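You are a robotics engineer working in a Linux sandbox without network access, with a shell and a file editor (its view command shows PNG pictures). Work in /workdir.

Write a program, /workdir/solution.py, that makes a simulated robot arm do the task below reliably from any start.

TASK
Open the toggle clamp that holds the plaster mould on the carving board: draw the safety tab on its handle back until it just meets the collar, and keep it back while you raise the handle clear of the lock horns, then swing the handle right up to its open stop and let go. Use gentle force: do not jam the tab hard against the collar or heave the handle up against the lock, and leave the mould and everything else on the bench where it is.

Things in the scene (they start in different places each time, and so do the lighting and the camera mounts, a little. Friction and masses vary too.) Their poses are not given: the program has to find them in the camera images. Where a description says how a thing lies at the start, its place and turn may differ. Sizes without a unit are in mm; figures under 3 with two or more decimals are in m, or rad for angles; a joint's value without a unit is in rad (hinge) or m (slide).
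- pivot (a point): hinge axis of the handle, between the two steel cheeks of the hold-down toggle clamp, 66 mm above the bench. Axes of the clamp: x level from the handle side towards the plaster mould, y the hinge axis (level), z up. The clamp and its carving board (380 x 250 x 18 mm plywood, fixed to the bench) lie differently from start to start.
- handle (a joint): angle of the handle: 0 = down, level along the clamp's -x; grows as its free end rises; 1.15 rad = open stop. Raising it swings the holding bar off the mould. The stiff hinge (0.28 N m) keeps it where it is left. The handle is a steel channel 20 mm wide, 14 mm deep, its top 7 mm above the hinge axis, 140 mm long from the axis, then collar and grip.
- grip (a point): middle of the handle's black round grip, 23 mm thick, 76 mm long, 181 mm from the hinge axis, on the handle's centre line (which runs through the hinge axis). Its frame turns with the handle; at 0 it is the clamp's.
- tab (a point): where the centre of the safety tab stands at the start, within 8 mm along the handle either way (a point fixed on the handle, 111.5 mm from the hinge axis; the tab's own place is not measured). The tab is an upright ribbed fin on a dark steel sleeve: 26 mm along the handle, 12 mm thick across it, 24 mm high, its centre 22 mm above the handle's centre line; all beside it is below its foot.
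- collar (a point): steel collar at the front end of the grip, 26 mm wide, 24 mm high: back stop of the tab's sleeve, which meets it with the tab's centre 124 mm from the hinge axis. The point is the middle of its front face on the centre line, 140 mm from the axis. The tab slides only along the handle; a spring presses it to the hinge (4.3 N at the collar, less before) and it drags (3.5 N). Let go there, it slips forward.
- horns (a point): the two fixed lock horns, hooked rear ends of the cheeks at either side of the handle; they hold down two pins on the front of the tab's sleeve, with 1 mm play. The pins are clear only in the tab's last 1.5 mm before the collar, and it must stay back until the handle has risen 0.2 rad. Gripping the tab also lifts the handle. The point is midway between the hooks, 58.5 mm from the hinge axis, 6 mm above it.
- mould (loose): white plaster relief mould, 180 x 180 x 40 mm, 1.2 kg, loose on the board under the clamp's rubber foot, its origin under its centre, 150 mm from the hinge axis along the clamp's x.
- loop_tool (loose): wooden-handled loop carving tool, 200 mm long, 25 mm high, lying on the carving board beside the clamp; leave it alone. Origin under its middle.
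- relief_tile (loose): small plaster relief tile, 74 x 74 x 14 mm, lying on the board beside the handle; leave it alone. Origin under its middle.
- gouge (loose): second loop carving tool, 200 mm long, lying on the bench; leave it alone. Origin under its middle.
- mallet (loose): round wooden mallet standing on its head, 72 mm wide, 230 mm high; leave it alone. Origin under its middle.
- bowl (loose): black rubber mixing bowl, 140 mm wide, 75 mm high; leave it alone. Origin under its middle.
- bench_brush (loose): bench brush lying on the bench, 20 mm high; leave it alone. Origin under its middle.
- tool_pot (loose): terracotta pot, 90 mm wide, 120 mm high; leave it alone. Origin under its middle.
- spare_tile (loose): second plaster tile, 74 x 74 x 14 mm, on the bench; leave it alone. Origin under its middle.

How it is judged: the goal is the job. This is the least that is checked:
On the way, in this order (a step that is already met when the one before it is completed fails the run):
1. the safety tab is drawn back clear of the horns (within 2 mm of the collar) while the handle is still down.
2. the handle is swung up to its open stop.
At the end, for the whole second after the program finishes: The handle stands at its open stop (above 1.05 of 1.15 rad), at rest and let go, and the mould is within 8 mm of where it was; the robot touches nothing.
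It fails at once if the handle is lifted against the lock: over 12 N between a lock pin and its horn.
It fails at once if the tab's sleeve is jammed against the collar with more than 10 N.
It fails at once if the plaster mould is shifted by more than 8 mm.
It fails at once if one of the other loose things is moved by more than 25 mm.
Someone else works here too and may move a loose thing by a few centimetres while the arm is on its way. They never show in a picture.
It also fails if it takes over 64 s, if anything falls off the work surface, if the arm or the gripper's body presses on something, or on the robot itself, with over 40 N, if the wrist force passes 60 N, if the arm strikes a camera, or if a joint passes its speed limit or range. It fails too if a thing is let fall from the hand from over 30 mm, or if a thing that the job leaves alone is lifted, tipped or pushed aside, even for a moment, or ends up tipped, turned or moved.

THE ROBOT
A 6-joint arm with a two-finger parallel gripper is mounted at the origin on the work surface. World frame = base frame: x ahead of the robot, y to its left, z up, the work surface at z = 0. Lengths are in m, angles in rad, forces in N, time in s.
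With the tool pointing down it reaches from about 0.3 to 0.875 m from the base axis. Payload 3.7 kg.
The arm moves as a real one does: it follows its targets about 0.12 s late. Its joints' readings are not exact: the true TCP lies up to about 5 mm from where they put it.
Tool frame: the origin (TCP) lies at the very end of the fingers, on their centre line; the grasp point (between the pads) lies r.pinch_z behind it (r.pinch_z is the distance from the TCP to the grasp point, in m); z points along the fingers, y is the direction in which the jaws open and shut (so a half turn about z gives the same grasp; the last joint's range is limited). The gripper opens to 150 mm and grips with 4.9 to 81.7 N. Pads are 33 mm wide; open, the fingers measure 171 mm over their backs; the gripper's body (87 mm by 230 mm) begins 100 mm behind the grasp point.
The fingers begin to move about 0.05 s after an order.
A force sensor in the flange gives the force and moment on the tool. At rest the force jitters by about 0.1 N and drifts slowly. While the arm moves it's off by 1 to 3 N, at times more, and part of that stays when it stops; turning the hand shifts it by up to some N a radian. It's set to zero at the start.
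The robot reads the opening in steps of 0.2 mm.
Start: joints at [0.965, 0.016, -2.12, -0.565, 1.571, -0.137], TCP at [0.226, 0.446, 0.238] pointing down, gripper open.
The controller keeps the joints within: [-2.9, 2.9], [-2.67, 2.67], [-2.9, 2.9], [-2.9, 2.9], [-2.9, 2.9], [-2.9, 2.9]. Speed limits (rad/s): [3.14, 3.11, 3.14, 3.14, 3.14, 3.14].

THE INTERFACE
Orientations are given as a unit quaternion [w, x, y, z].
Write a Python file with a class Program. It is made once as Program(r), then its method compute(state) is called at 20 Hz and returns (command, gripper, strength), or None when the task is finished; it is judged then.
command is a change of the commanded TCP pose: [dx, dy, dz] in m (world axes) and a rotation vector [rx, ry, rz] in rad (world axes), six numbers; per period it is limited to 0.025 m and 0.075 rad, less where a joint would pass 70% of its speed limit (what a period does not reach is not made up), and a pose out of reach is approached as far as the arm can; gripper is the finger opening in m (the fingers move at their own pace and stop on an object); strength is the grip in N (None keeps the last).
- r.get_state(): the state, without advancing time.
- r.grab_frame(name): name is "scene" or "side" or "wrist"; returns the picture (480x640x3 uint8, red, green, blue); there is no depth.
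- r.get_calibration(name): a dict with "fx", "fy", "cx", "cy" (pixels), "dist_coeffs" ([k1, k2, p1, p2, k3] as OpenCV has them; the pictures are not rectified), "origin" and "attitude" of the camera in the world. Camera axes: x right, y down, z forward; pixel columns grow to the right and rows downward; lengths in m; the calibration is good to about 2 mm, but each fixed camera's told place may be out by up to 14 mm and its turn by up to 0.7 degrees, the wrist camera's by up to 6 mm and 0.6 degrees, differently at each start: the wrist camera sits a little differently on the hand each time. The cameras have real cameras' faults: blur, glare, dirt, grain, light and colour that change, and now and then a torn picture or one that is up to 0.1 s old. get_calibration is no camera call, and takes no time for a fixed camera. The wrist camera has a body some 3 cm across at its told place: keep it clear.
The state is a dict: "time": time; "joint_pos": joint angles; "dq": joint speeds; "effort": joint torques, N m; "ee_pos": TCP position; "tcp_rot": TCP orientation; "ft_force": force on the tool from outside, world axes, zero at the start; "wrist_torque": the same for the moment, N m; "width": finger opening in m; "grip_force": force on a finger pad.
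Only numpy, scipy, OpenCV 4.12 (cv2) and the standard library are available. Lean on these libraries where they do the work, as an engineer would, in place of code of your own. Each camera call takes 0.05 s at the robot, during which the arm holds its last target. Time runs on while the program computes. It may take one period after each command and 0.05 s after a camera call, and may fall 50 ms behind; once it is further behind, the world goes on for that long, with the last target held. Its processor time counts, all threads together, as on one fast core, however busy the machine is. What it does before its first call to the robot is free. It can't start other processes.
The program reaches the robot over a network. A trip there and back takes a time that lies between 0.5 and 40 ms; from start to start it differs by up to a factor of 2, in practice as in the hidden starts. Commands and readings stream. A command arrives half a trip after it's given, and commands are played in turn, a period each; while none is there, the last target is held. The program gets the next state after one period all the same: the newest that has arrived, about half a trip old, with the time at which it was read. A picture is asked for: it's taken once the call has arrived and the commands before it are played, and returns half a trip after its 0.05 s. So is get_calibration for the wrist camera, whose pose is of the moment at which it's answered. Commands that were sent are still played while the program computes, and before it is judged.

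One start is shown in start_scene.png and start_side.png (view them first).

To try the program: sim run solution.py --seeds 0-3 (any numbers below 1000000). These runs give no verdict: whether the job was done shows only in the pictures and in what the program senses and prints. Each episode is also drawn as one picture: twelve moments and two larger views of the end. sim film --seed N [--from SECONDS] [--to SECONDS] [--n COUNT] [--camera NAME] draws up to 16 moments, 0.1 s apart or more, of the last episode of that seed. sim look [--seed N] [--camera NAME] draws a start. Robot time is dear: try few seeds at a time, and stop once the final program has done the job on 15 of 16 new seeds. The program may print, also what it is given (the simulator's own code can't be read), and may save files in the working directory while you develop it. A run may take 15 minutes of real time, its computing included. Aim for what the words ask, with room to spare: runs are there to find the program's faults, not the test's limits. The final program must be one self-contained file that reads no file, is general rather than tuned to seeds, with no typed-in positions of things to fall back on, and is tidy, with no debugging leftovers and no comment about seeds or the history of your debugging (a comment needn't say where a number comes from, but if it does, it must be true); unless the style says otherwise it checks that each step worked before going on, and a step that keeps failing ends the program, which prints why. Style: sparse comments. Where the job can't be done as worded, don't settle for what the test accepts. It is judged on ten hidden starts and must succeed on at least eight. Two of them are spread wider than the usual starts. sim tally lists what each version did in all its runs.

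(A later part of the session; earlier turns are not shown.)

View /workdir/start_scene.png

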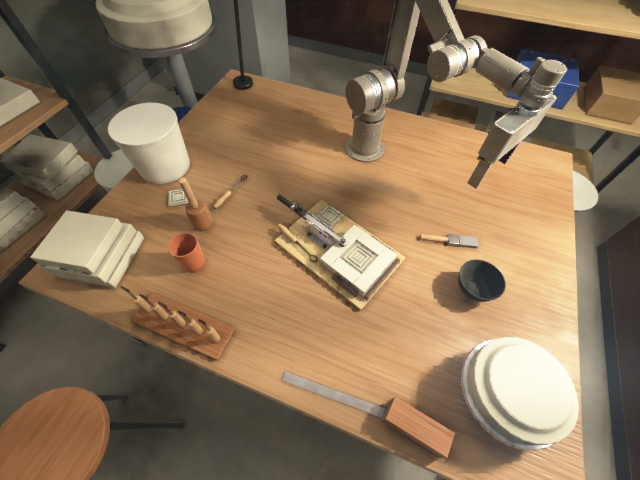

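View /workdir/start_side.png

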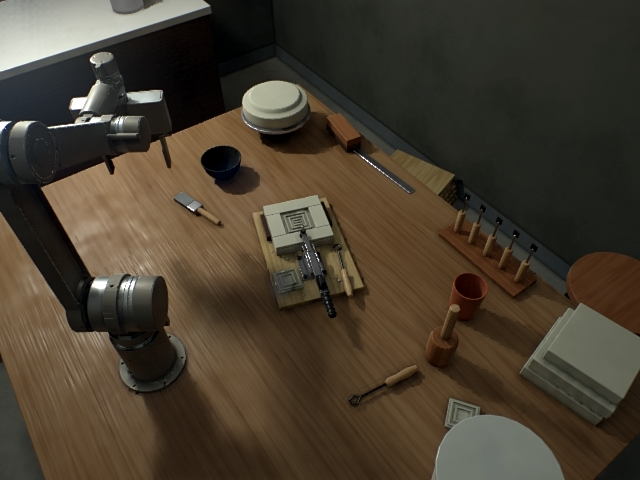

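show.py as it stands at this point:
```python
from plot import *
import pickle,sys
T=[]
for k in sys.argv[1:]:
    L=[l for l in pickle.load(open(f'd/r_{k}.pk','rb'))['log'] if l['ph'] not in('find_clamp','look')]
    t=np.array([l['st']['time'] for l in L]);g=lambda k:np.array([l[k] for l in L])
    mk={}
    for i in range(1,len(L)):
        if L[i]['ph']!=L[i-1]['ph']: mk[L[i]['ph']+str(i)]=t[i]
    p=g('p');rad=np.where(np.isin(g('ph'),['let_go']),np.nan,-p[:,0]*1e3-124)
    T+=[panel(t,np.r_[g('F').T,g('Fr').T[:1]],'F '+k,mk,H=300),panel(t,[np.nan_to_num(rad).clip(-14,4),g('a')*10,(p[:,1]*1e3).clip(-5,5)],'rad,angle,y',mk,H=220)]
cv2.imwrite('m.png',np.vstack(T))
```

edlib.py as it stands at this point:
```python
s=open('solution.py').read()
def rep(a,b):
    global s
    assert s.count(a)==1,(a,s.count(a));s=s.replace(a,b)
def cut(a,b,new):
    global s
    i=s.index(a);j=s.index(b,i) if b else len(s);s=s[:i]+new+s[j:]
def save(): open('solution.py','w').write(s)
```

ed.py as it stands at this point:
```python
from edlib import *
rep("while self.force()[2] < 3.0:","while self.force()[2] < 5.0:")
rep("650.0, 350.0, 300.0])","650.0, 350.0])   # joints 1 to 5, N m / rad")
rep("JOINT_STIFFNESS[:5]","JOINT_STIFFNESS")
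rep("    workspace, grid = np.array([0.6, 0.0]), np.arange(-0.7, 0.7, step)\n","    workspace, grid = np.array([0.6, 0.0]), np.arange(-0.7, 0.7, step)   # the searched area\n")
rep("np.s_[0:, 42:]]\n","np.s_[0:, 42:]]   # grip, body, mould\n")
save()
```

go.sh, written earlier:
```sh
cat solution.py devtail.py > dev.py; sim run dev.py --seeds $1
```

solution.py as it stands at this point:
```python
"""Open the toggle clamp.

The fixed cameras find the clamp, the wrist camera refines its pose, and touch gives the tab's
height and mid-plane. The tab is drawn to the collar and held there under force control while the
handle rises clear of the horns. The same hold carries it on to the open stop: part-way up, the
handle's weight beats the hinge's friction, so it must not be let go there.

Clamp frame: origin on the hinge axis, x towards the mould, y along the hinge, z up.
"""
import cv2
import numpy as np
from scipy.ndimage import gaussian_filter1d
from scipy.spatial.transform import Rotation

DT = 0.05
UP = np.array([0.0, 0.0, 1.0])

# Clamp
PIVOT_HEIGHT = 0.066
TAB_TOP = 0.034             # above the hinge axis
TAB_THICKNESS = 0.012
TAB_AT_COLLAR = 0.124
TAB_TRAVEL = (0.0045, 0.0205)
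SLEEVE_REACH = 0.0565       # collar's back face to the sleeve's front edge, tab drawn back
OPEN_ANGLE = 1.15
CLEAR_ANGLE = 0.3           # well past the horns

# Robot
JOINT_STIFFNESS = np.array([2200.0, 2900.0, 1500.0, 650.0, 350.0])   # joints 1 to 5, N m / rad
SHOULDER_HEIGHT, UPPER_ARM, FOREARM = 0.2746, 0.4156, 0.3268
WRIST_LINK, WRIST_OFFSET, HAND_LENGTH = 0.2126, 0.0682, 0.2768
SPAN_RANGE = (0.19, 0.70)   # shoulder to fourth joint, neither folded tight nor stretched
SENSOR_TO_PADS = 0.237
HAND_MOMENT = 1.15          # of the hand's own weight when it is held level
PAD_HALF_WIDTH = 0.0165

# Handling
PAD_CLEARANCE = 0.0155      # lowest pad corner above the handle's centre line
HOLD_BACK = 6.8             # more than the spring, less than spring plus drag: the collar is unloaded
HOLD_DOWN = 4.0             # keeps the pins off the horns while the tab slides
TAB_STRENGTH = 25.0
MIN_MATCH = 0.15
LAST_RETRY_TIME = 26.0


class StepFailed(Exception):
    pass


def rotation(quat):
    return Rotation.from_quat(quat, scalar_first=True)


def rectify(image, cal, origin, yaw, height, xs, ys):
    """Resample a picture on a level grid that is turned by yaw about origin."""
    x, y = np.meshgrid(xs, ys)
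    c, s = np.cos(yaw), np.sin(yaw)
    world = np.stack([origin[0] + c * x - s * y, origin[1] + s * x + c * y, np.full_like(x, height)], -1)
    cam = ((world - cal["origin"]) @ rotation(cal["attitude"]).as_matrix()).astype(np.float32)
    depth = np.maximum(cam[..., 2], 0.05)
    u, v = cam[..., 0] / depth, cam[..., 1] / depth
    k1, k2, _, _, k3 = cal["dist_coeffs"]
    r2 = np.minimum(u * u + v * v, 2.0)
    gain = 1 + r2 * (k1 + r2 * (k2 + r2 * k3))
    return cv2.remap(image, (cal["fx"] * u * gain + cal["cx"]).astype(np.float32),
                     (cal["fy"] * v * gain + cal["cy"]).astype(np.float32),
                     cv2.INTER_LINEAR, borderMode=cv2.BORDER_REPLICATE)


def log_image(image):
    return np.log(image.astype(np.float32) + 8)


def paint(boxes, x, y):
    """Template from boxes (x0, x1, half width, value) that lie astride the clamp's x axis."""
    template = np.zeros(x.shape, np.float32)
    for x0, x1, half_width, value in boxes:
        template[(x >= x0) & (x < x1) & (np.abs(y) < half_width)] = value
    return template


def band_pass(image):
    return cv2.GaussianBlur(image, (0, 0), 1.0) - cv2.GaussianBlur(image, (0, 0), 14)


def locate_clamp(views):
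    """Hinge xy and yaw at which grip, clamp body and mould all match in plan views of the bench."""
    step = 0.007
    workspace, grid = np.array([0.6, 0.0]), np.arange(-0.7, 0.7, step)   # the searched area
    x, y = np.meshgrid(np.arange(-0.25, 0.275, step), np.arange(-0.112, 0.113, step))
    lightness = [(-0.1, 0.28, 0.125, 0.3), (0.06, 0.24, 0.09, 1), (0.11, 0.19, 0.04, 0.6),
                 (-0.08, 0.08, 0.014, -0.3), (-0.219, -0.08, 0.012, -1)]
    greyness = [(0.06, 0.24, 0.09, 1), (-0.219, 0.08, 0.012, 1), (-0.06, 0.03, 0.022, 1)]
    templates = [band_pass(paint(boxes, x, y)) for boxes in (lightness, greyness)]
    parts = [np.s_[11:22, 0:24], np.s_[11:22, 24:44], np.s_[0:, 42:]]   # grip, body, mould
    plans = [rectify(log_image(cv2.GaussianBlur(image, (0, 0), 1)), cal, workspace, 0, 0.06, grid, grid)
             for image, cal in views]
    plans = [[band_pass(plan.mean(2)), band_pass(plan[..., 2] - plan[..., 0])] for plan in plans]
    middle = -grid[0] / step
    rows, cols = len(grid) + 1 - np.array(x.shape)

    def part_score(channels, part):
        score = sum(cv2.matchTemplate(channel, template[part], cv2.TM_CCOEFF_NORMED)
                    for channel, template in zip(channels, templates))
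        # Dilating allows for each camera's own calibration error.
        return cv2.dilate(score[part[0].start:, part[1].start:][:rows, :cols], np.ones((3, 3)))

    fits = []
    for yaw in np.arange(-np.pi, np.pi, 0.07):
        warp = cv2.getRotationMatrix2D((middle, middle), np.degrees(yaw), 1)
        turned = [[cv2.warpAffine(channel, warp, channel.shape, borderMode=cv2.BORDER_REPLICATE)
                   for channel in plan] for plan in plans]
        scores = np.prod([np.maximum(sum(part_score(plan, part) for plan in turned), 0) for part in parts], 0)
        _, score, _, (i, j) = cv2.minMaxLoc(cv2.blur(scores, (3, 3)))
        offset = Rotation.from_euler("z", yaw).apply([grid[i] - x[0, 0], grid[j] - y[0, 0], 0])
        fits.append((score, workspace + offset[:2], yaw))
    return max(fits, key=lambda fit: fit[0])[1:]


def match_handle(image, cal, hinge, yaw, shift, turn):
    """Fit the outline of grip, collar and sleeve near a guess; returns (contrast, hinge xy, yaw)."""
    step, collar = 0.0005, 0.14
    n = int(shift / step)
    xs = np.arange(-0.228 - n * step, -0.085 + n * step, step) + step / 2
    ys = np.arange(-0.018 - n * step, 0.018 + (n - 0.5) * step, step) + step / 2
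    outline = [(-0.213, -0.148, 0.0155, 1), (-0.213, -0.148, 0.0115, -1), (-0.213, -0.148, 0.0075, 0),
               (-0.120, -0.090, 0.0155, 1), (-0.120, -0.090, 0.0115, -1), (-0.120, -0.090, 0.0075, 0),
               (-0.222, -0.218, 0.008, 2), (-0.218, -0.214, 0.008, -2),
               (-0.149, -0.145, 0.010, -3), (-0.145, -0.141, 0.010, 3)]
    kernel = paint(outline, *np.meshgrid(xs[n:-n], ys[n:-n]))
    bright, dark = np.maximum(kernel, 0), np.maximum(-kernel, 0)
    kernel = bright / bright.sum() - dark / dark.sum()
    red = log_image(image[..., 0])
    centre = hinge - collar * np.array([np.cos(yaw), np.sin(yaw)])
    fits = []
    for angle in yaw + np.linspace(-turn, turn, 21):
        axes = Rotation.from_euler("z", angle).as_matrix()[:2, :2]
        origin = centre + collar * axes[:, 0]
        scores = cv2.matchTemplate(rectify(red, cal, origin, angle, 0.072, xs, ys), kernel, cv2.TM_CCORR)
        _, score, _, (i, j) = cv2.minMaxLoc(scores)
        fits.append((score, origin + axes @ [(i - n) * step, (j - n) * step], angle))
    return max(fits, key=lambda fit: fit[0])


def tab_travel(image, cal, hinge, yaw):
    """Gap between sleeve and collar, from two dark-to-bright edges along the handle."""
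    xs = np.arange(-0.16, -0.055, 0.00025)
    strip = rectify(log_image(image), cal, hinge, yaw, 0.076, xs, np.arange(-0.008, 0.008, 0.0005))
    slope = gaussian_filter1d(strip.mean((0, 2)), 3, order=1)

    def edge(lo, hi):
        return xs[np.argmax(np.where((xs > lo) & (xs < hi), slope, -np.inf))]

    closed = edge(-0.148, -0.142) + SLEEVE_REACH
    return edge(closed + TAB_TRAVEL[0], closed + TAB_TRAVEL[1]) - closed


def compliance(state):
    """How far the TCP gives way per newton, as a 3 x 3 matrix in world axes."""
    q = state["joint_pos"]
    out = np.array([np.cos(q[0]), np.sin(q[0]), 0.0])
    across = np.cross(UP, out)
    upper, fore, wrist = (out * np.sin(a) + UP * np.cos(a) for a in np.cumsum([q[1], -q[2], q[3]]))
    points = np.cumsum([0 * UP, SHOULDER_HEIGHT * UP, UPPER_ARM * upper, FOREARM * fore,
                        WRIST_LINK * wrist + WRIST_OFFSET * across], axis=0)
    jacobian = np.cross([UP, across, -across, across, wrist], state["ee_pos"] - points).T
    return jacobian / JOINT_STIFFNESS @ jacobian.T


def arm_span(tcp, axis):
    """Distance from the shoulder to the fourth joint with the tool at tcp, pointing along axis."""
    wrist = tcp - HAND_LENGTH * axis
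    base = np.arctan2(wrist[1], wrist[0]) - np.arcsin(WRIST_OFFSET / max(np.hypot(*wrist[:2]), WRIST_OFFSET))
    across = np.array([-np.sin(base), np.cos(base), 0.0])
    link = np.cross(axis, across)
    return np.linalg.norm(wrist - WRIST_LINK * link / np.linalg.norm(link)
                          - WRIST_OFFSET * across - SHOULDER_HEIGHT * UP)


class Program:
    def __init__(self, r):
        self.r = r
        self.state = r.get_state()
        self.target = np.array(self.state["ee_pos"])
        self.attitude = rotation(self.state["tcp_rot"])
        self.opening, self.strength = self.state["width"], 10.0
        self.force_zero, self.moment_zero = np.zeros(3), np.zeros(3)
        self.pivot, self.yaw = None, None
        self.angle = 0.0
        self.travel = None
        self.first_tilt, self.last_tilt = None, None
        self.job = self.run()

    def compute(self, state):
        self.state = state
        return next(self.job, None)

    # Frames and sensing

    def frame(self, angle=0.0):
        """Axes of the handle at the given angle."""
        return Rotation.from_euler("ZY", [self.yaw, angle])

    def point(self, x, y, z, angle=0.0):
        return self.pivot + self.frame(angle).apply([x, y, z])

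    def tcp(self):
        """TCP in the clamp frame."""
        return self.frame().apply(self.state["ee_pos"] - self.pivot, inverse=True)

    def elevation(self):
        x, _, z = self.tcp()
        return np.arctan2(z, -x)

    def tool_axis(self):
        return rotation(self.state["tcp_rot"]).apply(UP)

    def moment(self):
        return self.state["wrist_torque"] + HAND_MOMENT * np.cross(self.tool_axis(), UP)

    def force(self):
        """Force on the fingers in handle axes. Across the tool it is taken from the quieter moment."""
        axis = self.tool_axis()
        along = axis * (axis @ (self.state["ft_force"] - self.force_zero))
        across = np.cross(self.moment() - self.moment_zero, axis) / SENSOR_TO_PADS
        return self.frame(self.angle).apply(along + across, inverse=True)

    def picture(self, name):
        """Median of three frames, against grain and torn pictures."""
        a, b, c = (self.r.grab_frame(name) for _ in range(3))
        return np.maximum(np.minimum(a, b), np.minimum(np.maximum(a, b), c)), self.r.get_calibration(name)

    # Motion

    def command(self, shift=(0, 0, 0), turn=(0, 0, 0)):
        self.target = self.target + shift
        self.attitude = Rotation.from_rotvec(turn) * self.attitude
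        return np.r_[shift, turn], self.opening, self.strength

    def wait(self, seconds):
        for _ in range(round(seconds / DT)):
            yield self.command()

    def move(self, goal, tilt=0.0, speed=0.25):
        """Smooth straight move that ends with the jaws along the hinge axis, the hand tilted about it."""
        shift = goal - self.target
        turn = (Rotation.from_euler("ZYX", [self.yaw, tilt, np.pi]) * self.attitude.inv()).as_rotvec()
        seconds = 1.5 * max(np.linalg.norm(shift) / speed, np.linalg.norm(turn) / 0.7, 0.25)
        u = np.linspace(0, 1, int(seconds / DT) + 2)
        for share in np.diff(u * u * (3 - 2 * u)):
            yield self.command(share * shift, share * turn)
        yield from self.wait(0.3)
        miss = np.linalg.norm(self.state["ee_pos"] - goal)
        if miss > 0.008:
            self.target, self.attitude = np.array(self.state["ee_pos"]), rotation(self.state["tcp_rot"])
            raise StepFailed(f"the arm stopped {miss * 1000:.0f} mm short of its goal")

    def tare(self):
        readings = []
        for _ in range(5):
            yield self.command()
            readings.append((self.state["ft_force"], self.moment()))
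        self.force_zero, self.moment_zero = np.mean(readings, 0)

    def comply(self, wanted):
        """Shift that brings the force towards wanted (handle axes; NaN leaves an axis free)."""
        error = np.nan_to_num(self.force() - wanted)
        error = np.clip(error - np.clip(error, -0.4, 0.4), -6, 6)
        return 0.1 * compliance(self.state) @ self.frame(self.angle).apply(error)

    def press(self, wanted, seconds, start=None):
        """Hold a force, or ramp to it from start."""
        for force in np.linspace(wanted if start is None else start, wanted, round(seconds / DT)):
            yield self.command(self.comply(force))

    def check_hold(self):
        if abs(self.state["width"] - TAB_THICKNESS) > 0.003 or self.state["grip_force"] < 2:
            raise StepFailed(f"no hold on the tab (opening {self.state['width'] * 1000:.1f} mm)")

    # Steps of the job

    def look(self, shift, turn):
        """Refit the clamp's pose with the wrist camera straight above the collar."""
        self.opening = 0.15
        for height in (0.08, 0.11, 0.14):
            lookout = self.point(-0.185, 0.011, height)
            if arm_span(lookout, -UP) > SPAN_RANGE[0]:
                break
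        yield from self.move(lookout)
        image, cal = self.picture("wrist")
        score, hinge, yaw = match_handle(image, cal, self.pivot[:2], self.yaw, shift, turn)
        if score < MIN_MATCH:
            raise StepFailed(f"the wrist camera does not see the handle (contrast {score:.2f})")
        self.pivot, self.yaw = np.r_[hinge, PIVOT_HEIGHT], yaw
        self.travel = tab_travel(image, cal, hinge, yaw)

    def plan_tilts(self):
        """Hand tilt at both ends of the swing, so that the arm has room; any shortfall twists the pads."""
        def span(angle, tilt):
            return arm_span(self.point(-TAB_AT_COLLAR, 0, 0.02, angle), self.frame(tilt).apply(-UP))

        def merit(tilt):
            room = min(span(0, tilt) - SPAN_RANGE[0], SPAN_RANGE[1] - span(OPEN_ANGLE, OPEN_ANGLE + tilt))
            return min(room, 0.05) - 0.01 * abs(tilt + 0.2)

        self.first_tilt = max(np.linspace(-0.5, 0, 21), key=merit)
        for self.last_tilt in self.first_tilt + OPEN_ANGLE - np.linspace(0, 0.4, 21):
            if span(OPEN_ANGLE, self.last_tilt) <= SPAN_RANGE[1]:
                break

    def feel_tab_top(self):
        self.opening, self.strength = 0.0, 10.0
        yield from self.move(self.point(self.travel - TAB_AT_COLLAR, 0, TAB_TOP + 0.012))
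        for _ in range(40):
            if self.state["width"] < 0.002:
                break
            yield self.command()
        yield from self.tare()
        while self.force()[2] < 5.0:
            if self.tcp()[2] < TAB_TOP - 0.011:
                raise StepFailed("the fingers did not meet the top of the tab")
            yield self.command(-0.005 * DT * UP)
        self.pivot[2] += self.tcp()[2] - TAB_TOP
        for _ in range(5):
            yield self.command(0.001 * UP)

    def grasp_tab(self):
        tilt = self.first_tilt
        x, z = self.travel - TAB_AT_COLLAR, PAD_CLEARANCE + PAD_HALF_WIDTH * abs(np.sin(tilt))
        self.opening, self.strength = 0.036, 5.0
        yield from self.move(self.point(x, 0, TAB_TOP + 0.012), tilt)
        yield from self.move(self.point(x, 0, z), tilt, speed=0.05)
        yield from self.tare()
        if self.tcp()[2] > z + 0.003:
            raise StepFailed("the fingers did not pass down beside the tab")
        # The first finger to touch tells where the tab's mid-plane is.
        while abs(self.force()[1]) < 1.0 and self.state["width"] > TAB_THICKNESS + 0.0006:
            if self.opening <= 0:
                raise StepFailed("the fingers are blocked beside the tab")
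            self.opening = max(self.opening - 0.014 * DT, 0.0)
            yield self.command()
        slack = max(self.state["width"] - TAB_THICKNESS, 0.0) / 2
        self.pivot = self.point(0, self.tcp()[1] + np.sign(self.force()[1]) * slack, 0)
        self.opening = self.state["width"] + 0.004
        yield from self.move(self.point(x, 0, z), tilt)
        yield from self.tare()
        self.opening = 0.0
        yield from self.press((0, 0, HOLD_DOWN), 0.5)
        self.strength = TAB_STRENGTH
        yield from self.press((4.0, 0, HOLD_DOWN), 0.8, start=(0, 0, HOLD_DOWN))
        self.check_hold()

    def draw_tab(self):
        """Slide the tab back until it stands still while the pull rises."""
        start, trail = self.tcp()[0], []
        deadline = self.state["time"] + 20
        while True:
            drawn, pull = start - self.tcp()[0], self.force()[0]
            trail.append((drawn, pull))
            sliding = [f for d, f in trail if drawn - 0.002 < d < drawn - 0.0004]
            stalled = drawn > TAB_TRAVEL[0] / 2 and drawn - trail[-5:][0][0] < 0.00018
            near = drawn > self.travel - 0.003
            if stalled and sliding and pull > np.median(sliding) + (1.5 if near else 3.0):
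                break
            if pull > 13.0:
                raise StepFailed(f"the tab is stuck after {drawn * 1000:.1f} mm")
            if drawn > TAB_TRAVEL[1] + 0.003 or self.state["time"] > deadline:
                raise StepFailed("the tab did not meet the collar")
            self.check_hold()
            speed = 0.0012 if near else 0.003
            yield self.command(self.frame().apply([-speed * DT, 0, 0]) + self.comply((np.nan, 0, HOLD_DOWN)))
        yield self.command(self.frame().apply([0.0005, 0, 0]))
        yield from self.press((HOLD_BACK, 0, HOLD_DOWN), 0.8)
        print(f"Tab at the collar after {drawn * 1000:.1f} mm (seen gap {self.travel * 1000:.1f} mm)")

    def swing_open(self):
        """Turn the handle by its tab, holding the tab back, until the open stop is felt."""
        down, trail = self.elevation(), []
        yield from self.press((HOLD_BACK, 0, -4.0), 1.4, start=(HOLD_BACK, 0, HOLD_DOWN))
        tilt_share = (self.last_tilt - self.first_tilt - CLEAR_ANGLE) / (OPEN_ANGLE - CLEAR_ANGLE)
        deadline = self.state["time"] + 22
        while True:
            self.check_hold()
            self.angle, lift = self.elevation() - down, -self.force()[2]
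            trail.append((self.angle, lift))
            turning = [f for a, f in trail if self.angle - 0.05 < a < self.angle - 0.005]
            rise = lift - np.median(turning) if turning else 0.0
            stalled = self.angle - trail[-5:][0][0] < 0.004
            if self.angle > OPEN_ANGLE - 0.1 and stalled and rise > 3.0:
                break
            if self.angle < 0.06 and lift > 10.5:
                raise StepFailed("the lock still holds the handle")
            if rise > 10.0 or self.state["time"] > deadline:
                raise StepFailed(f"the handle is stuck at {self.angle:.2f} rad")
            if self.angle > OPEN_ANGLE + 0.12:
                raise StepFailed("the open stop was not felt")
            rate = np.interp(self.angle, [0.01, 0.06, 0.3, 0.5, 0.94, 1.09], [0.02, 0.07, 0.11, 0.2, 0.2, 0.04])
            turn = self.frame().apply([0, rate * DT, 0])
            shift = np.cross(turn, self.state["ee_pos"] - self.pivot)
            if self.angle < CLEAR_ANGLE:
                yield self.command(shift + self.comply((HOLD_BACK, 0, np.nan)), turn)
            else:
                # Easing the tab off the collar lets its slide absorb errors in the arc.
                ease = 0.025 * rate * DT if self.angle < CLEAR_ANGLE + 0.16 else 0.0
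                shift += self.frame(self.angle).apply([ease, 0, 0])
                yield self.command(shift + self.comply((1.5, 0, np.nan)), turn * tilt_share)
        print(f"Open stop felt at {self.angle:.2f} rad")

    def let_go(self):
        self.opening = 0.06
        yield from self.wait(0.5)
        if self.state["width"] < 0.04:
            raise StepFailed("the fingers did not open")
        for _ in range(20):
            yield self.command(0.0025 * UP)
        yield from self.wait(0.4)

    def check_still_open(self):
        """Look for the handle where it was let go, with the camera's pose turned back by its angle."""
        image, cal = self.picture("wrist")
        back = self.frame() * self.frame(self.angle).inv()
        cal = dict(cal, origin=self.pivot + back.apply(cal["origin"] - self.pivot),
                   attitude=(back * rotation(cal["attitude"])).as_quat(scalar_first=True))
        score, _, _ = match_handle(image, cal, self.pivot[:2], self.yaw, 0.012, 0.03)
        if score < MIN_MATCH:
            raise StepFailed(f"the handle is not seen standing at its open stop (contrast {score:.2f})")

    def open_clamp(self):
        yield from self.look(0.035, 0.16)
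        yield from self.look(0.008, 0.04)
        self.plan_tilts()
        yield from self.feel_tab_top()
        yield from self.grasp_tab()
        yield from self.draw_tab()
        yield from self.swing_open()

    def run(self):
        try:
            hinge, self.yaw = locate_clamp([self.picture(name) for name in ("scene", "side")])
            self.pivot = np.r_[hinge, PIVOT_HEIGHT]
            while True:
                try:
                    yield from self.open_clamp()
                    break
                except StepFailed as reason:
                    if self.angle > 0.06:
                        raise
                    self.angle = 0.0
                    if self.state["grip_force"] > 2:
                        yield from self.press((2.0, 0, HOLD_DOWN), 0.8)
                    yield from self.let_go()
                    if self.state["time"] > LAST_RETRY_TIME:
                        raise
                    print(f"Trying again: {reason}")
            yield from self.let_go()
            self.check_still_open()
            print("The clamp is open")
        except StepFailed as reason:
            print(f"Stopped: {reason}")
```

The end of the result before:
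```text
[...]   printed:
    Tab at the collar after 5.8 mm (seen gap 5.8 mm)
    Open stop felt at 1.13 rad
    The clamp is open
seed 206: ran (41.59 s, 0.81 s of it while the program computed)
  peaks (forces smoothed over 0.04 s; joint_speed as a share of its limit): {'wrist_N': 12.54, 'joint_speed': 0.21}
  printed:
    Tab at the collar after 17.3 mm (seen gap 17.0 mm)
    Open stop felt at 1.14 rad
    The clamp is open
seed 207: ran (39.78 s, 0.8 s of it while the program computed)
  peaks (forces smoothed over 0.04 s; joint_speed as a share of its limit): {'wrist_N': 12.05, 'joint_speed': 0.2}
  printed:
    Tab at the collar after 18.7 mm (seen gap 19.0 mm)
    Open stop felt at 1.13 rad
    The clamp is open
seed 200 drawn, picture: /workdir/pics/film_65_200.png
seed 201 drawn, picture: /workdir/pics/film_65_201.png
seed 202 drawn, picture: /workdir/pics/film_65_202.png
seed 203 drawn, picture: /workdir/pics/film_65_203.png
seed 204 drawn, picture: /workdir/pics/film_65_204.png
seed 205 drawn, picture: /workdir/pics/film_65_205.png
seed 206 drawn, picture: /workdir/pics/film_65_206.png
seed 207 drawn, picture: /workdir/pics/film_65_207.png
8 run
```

```bash
cd /workdir; sim run solution.py --seeds 208-215 | grep -v drawn; sim tally solution.py | tail -20; python3 -c "
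import cv2,glob,numpy as np
T=[]
for s in range(200,216):
    i=cv2.imread(sorted(glob.glob(f'pics/film_*_{s}.png'))[-1])
    ab=[cv2.resize(i[y+70:y+170,x+70:x+270],(300,150)) for x,y in((0,0),(900,450))]
    t=np.hstack([cv2.resize(i[675:1075,210:450],(180,300)),np.vstack(ab)]);cv2.putText(t,str(s),(2,295),0,.6,(0,255,255));T.append(t)
cv2.imwrite('m.png',np.vstack([np.hstack(T[i:i+4]) for i in range(0,16,4)]))"
```

View /workdir/m.png

```text
seed 208: ran (37.14 s, 0.82 s of it while the program computed)
  peaks (forces smoothed over 0.04 s; joint_speed as a share of its limit): {'wrist_N': 11.92, 'joint_speed': 0.2}
  printed:
    Tab at the collar after 9.3 mm (seen gap 9.8 mm)
    Open stop felt at 1.15 rad
    The clamp is open
seed 209: ran (38.1 s, 0.88 s of it while the program computed)
  peaks (forces smoothed over 0.04 s; joint_speed as a share of its limit): {'wrist_N': 11.75, 'joint_speed': 0.23}
  printed:
    Tab at the collar after 9.7 mm (seen gap 9.3 mm)
    Open stop felt at 1.16 rad
    The clamp is open
seed 210: ran (41.59 s, 0.77 s of it while the program computed)
  peaks (forces smoothed over 0.04 s; joint_speed as a share of its limit): {'wrist_N': 13.52, 'joint_speed': 0.22}
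  printed:
    Tab at the collar after 19.8 mm (seen gap 19.3 mm)
    Open stop felt at 1.18 rad
    The clamp is open
seed 211: ran (41.93 s, 0.76 s of it while the program computed)
  peaks (forces smoothed over 0.04 s; joint_speed as a share of its limit): {'wrist_N': 12.59, 'joint_speed': 0.23}
  printed:
    Tab at the collar after 16.6 mm (seen gap 16.3 mm)
    Open stop felt at 1.15 rad
    The clamp is open
seed 212: ran (42.14 s, 0.82 s of it while the program computed)
  peaks (forces smoothed over 0.04 s; joint_speed as a share of its limit): {'wrist_N': 14.73, 'joint_speed': 0.25}
  printed:
    Tab at the collar after 14.9 mm (seen gap 14.0 mm)
    Open stop felt at 1.22 rad
    The clamp is open
seed 213: ran (40.71 s, 0.43 s of it while the program computed)
  peaks (forces smoothed over 0.04 s; joint_speed as a share of its limit): {'wrist_N': 11.01, 'joint_speed': 0.23}
  printed:
    Tab at the collar after 18.8 mm (seen gap 18.8 mm)
    Open stop felt at 1.16 rad
    The clamp is open
seed 214: ran (30.91 s, 1.08 s of it while the program computed)
  peaks (forces smoothed over 0.04 s; joint_speed as a share of its limit): {'wrist_N': 12.57, 'joint_speed': 0.24}
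  printed:
    Tab at the collar after 13.7 mm (seen gap 13.0 mm)
    Stopped: the handle is stuck at 0.00 rad
seed 215: ran (30.79 s, 0.62 s of it while the program computed)
  peaks (forces smoothed over 0.04 s; joint_speed as a share of its limit): {'wrist_N': 12.35, 'joint_speed': 0.24}
  printed:
    Tab at the collar after 12.3 mm (seen gap 10.8 mm)
    Stopped: the handle is stuck at 0.01 rad
8 run
version 1, probe0.py: 1 runs, on seeds 0; peak wrist force 0 N, highest fall 0 mm, largest shift of a thing to be left alone 0 mm
version 2, probe0.py: 39 runs, on seeds 1-9,100-129; peak wrist force 0 N, highest fall 0 mm, largest shift of a thing to be left alone 0 mm
version 3, probe1.py: 2 runs, on seeds 0-1; peak wrist force 1 N, highest fall 0 mm, largest shift of a thing to be left alone 0 mm
version 4, probe2.py: 2 runs, on seeds 0-1; peak wrist force 19 N, highest fall 0 mm, largest shift of a thing to be left alone 0 mm
version 5, dev.py: 2 runs, on seeds 0-1; peak wrist force 15 N, highest fall 0 mm, largest shift of a thing to be left alone 0 mm
version 6, dev.py: 2 runs, on seeds 0-1; peak wrist force 15 N, highest fall 0 mm, largest shift of a thing to be left alone 0 mm
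version 7, dev.py: 3 runs, on seeds 0,4,7; peak wrist force 12 N, highest fall 0 mm, largest shift of a thing to be left alone 0 mm
version 8, dev.py: 3 runs, on seeds 2,8-9; peak wrist force 13 N, highest fall 0 mm, largest shift of a thing to be left alone 0 mm
version 9, a.py: 1 runs, on seeds 8; peak wrist force 13 N, highest fall 0 mm, largest shift of a thing to be left alone 0 mm
version 10, b.py: 1 runs, on seeds 5; peak wrist force 12 N, highest fall 0 mm, largest shift of a thing to be left alone 0 mm
version 11, a.py: 1 runs, on seeds 6; peak wrist force 12 N, highest fall 0 mm, largest shift of a thing to be left alone 0 mm
version 12, solution.py as it stands: 16 runs, on seeds 200-215; peak wrist force 15 N, highest fall 0 mm, largest shift of a thing to be left alone 0 mm
```

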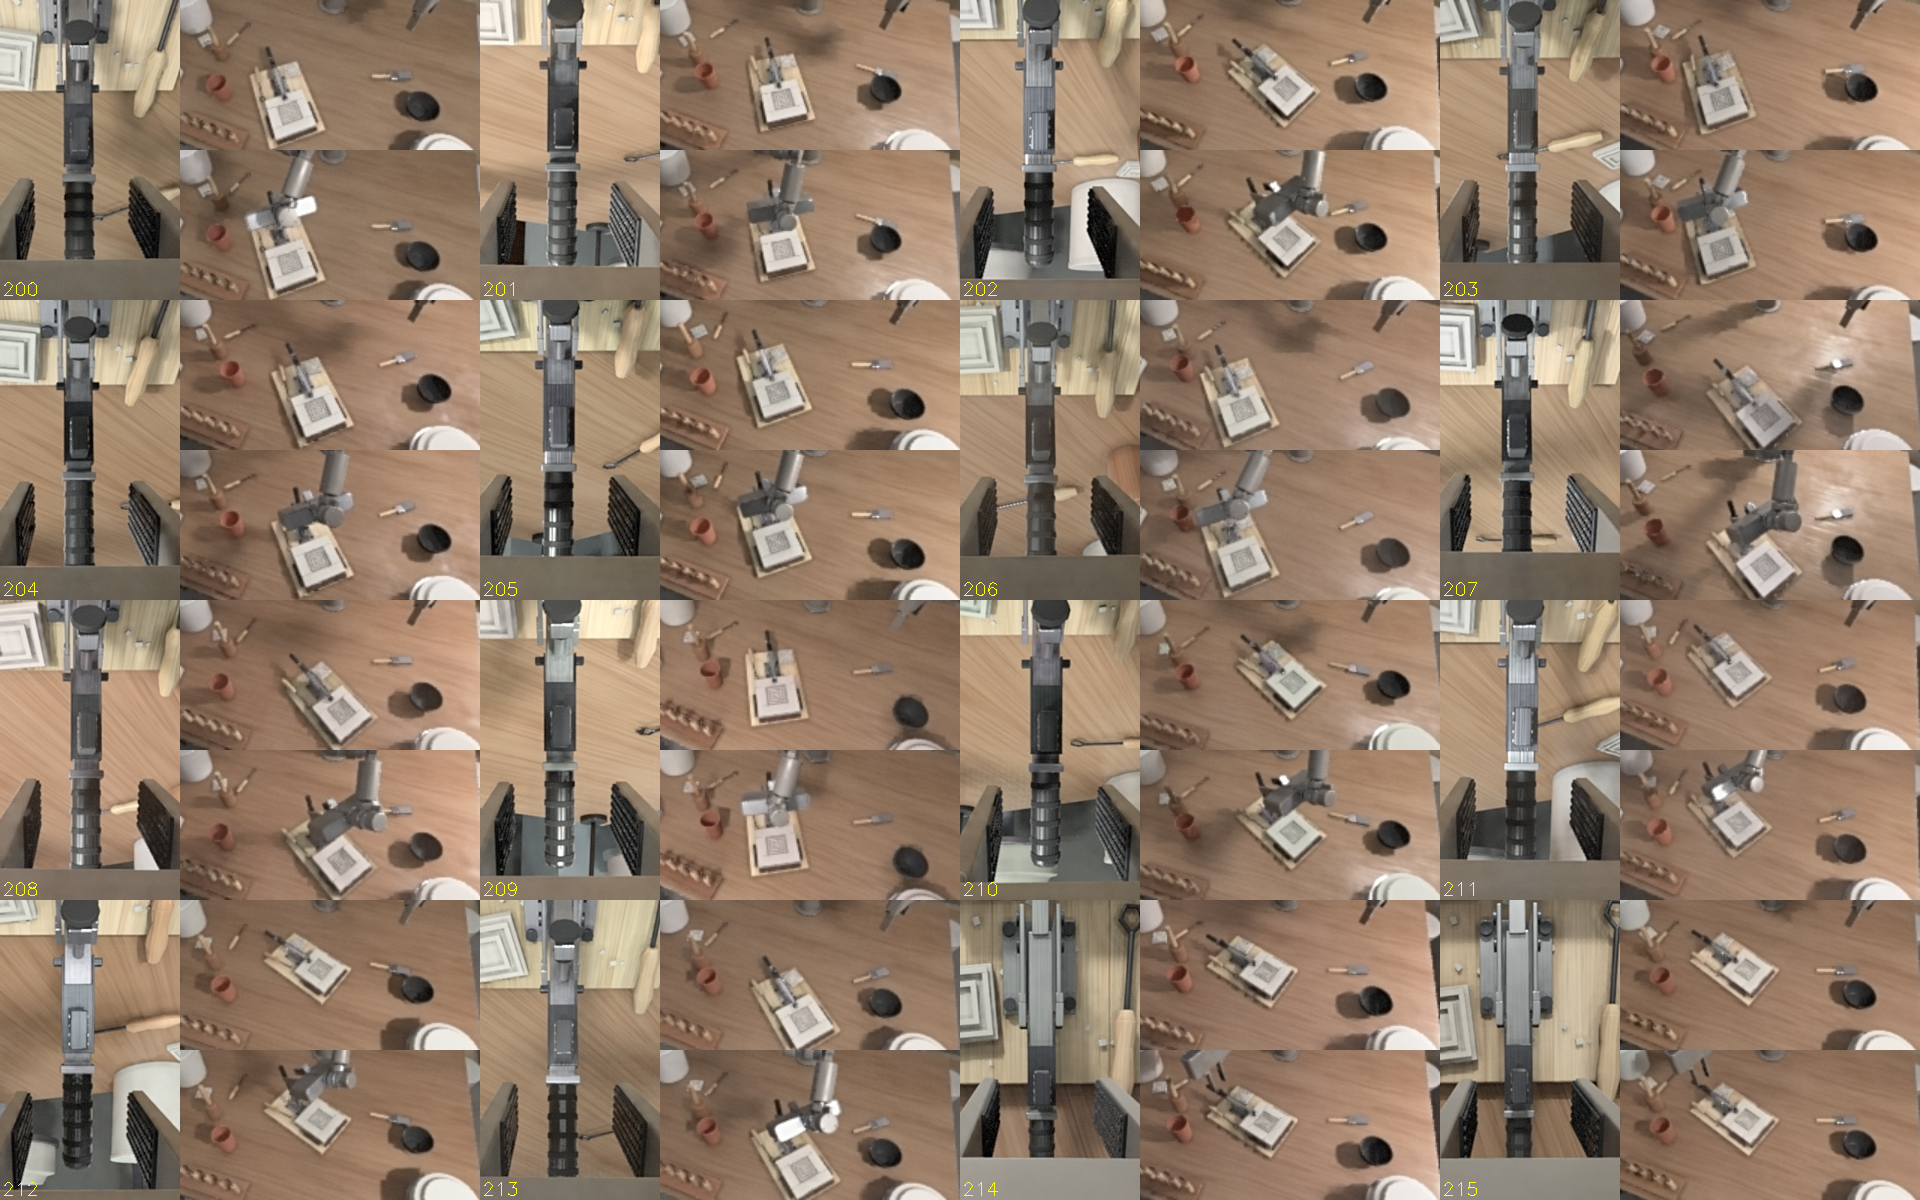

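```bash
cd /workdir; bash go.sh 214,212 | tee o.txt; K=$(awk '/ id /{print $2}' o.txt); python3 show.py $K
```

View /workdir/m.png

```text
seed 214: ran (31.16 s, 1.18 s of it while the program computed)
  peaks (forces smoothed over 0.04 s; joint_speed as a share of its limit): {'wrist_N': 12.56, 'joint_speed': 0.24}
  printed:
    match 0.66 [ -1.3 -14.3] 0.0
    match 0.67 [ 1.1 -0.3] -0.008
    Tab at the collar after 13.7 mm (seen gap 13.0 mm)
    Stopped: the handle is stuck at 0.00 rad
    id 1141190 [ 0.5273 -0.0967  0.0687] 1.26 -0.19999999999999996 0.95
seed 212: ran (42.02 s, 0.54 s of it while the program computed)
  peaks (forces smoothed over 0.04 s; joint_speed as a share of its limit): {'wrist_N': 13.67, 'joint_speed': 0.25}
  printed:
    match 0.61 [0.3 0. ] 0.048
    match 0.62 [ 0. -0.] 0.0
    Tab at the collar after 14.9 mm (seen gap 14.0 mm)
    Open stop felt at 1.22 rad
    match 0.52 [-1.6 -4.1] -0.03
    The clamp is open
    id 1126688 [ 0.472  -0.0496  0.0683] 1.176 -0.19999999999999996 0.95
seed 212 drawn, picture: /workdir/pics/film_75_212.png
seed 214 drawn, picture: /workdir/pics/film_75_214.png
2 run
```

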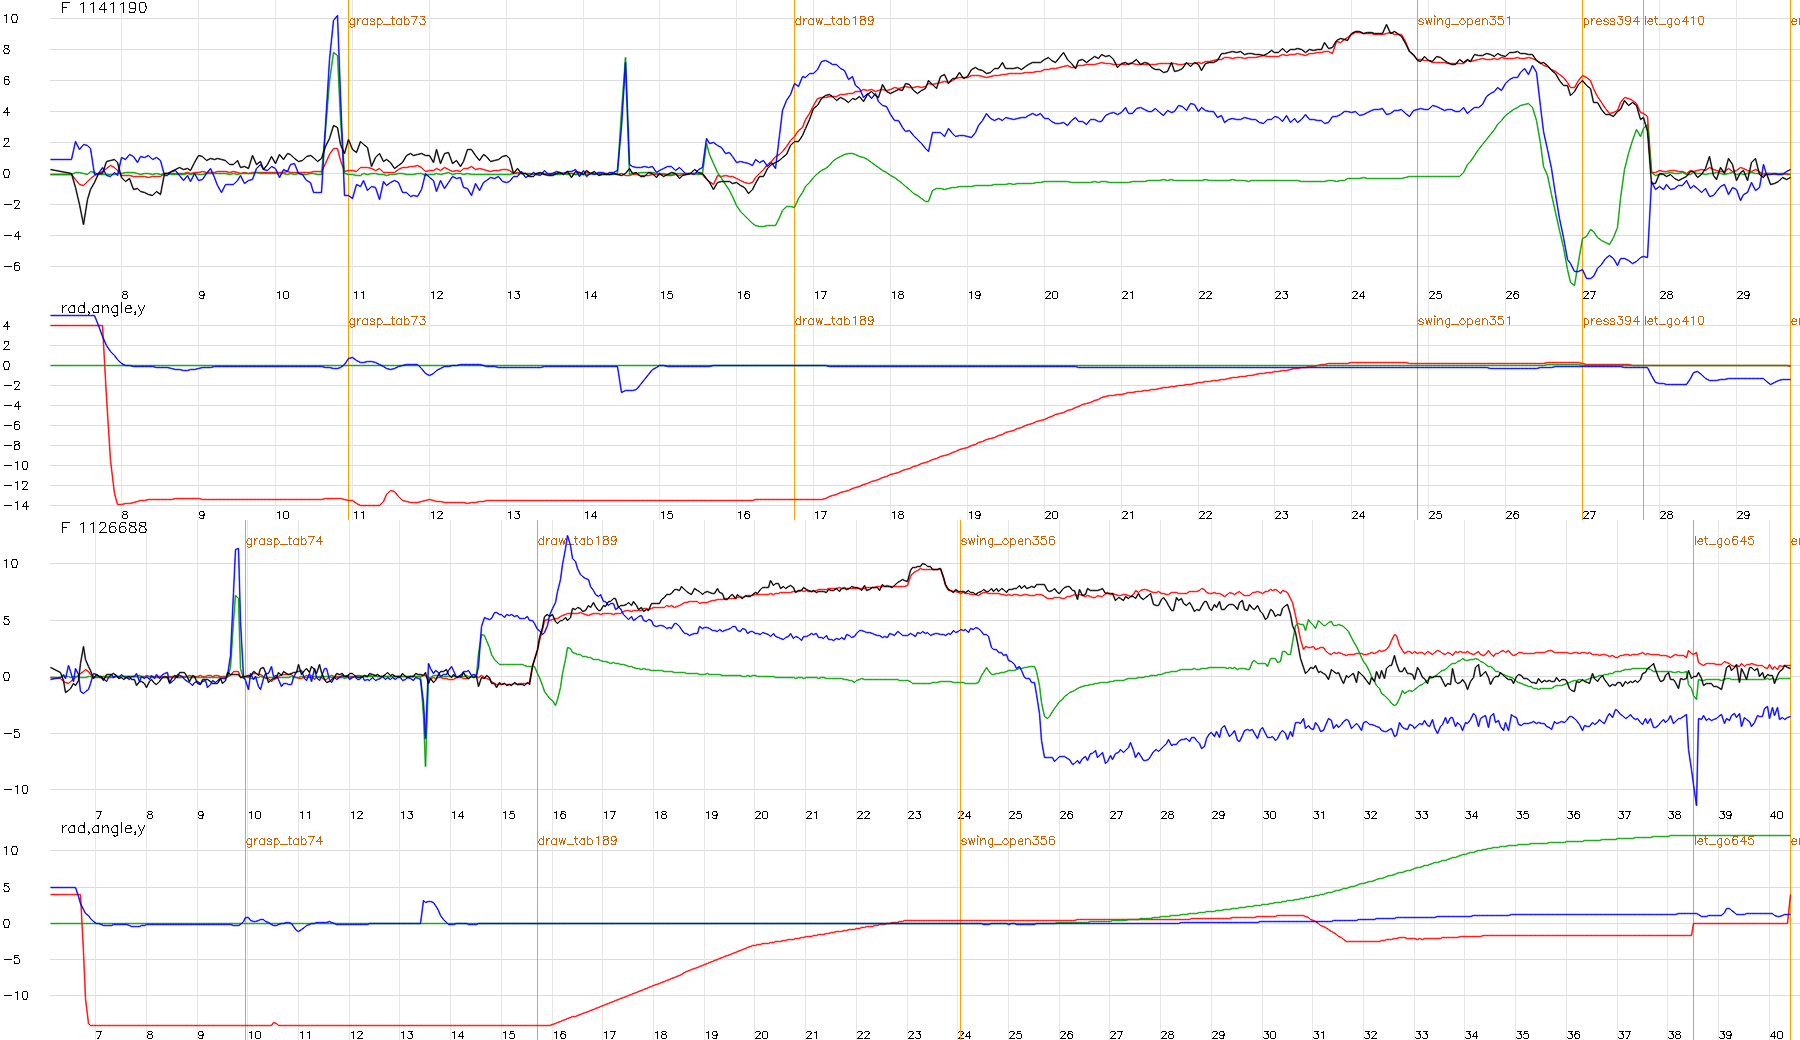

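```bash
cd /workdir; cat > ed.py <<'E'
from edlib import *
rep("CLEAR_ANGLE = 0.3 ","LOCK_ANGLE = 0.06           # the lock would have caught by here\nCLEAR_ANGLE = 0.3 ")
rep("self.angle < 0.06 and lift","self.angle < LOCK_ANGLE and lift")
rep("if rise > 10.0 or self","if (self.angle >= LOCK_ANGLE and rise > 10.0) or self")
rep("if self.angle > 0.06:","if self.angle > LOCK_ANGLE:")
rep("OPEN_ANGLE + 0.12","OPEN_ANGLE + 0.18")
save()
E
python3 ed.py; sim run solution.py --seeds 214-215 | grep -v drawn;  sim run solution.py --seeds 300-307 | grep -v drawn
```

```text
seed 214: ran (40.98 s, 0.69 s of it while the program computed)
  peaks (forces smoothed over 0.04 s; joint_speed as a share of its limit): {'wrist_N': 12.56, 'joint_speed': 0.24}
  printed:
    Tab at the collar after 13.7 mm (seen gap 13.0 mm)
    Open stop felt at 1.15 rad
    The clamp is open
seed 215: ran (41.45 s, 0.72 s of it while the program computed)
  peaks (forces smoothed over 0.04 s; joint_speed as a share of its limit): {'wrist_N': 12.12, 'joint_speed': 0.24}
  printed:
    Tab at the collar after 12.3 mm (seen gap 10.8 mm)
    Open stop felt at 1.16 rad
    The clamp is open
2 run
seed 300: ran (40.25 s, 0.78 s of it while the program computed)
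  peaks (forces smoothed over 0.04 s; joint_speed as a share of its limit): {'wrist_N': 11.07, 'joint_speed': 0.23}
  printed:
    Tab at the collar after 16.2 mm (seen gap 16.3 mm)
    Open stop felt at 1.17 rad
    The clamp is open
seed 301: ran (39.81 s, 0.78 s of it while the program computed)
  peaks (forces smoothed over 0.04 s; joint_speed as a share of its limit): {'wrist_N': 10.72, 'joint_speed': 0.24}
  printed:
    Tab at the collar after 8.4 mm (seen gap 7.8 mm)
    Open stop felt at 1.18 rad
    The clamp is open
seed 302: ran (42.79 s, 0.77 s of it while the program computed)
  peaks (forces smoothed over 0.04 s; joint_speed as a share of its limit): {'wrist_N': 11.98, 'joint_speed': 0.21}
  printed:
    Tab at the collar after 20.0 mm (seen gap 19.8 mm)
    Open stop felt at 1.20 rad
    The clamp is open
seed 303: ran (37.98 s, 0.55 s of it while the program computed)
  peaks (forces smoothed over 0.04 s; joint_speed as a share of its limit): {'wrist_N': 12.67, 'joint_speed': 0.23}
  printed:
    Tab at the collar after 11.6 mm (seen gap 11.3 mm)
    Open stop felt at 1.13 rad
    The clamp is open
seed 304: ran (39.13 s, 0.65 s of it while the program computed)
  peaks (forces smoothed over 0.04 s; joint_speed as a share of its limit): {'wrist_N': 12.51, 'joint_speed': 0.2}
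  printed:
    Tab at the collar after 16.4 mm (seen gap 15.5 mm)
    Open stop felt at 1.13 rad
    The clamp is open
seed 305: ran (38.96 s, 0.68 s of it while the program computed)
  peaks (forces smoothed over 0.04 s; joint_speed as a share of its limit): {'wrist_N': 11.66, 'joint_speed': 0.21}
  printed:
    Tab at the collar after 8.6 mm (seen gap 7.0 mm)
    Open stop felt at 1.15 rad
    The clamp is open
seed 306: ran (39.61 s, 0.88 s of it while the program computed)
  peaks (forces smoothed over 0.04 s; joint_speed as a share of its limit): {'wrist_N': 10.98, 'joint_speed': 0.23}
  printed:
    Tab at the collar after 6.6 mm (seen gap 5.5 mm)
    Open stop felt at 1.18 rad
    The clamp is open
seed 307: ran (37.82 s, 0.75 s of it while the program computed)
  peaks (forces smoothed over 0.04 s; joint_speed as a share of its limit): {'wrist_N': 14.6, 'joint_speed': 0.23}
  printed:
    Tab at the collar after 9.4 mm (seen gap 8.8 mm)
    Open stop felt at 1.13 rad
    The clamp is open
8 run
```

```bash
cd /workdir; sim run solution.py --seeds 308-315 | grep -v drawn; sim tally solution.py | tail -1; python3 -c "
import cv2,glob,numpy as np
T=[]
for s in range(300,316):
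    i=cv2.imread(sorted(glob.glob(f'pics/film_*_{s}.png'))[-1])
    ab=[cv2.resize(i[y+70:y+170,x+70:x+270],(300,150)) for x,y in((0,0),(900,450))]
    t=np.hstack([cv2.resize(i[675:1075,210:450],(180,300)),np.vstack(ab)]);cv2.putText(t,str(s),(2,295),0,.6,(0,255,255));T.append(t)
cv2.imwrite('m.png',np.vstack([np.hstack(T[i:i+4]) for i in range(0,16,4)]))"
```

View /workdir/m.png

```text
seed 308: ran (39.68 s, 0.96 s of it while the program computed)
  peaks (forces smoothed over 0.04 s; joint_speed as a share of its limit): {'wrist_N': 12.98, 'joint_speed': 0.21}
  printed:
    Tab at the collar after 18.9 mm (seen gap 18.8 mm)
    Open stop felt at 1.12 rad
    The clamp is open
seed 309: ran (42.25 s, 0.82 s of it while the program computed)
  peaks (forces smoothed over 0.04 s; joint_speed as a share of its limit): {'wrist_N': 14.35, 'joint_speed': 0.22}
  printed:
    Tab at the collar after 17.5 mm (seen gap 16.8 mm)
    Open stop felt at 1.14 rad
    The clamp is open
seed 310: ran (40.03 s, 0.77 s of it while the program computed)
  peaks (forces smoothed over 0.04 s; joint_speed as a share of its limit): {'wrist_N': 11.11, 'joint_speed': 0.21}
  printed:
    Tab at the collar after 17.4 mm (seen gap 17.5 mm)
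    Open stop felt at 1.14 rad
    The clamp is open
seed 311: ran (37.87 s, 0.88 s of it while the program computed)
  peaks (forces smoothed over 0.04 s; joint_speed as a share of its limit): {'wrist_N': 11.66, 'joint_speed': 0.19}
  printed:
    Tab at the collar after 8.0 mm (seen gap 6.5 mm)
    Open stop felt at 1.14 rad
    The clamp is open
seed 312: ran (40.63 s, 0.85 s of it while the program computed)
  peaks (forces smoothed over 0.04 s; joint_speed as a share of its limit): {'wrist_N': 11.63, 'joint_speed': 0.22}
  printed:
    Tab at the collar after 18.8 mm (seen gap 19.3 mm)
    Open stop felt at 1.16 rad
    The clamp is open
seed 313: ran (39.13 s, 0.86 s of it while the program computed)
  peaks (forces smoothed over 0.04 s; joint_speed as a share of its limit): {'wrist_N': 13.33, 'joint_speed': 0.24}
  printed:
    Tab at the collar after 13.9 mm (seen gap 14.3 mm)
    Open stop felt at 1.13 rad
    The clamp is open
seed 314: ran (39.48 s, 0.79 s of it while the program computed)
  peaks (forces smoothed over 0.04 s; joint_speed as a share of its limit): {'wrist_N': 12.05, 'joint_speed': 0.21}
  printed:
    Tab at the collar after 10.6 mm (seen gap 10.5 mm)
    Open stop felt at 1.15 rad
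    The clamp is open
seed 315: ran (38.77 s, 0.49 s of it while the program computed)
  peaks (forces smoothed over 0.04 s; joint_speed as a share of its limit): {'wrist_N': 11.54, 'joint_speed': 0.19}
  printed:
    Tab at the collar after 6.8 mm (seen gap 6.3 mm)
    Open stop felt at 1.18 rad
    The clamp is open
8 run
version 14, solution.py as it stands: 18 runs, on seeds 214-215,300-315; peak wrist force 15 N, highest fall 0 mm, largest shift of a thing to be left alone 0 mm
```

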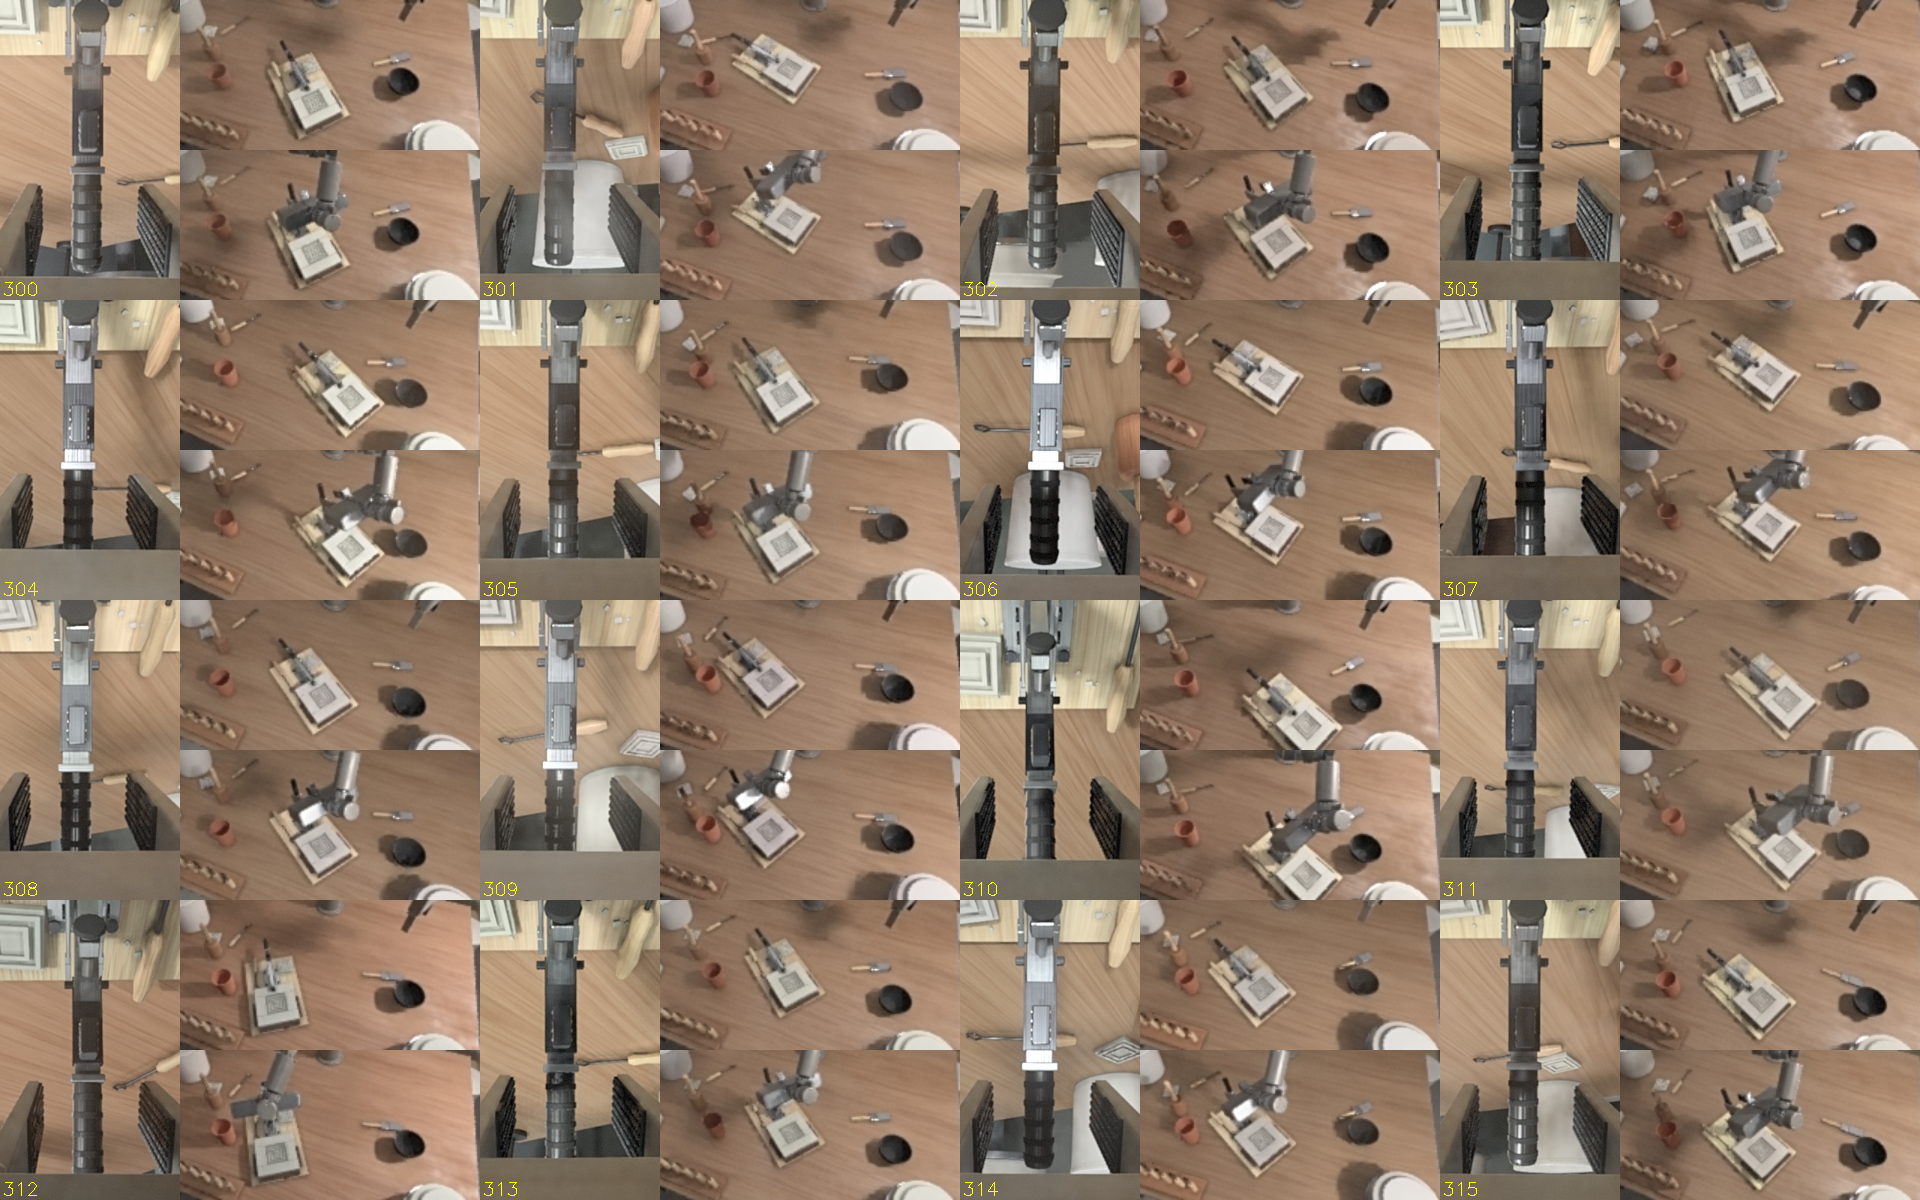

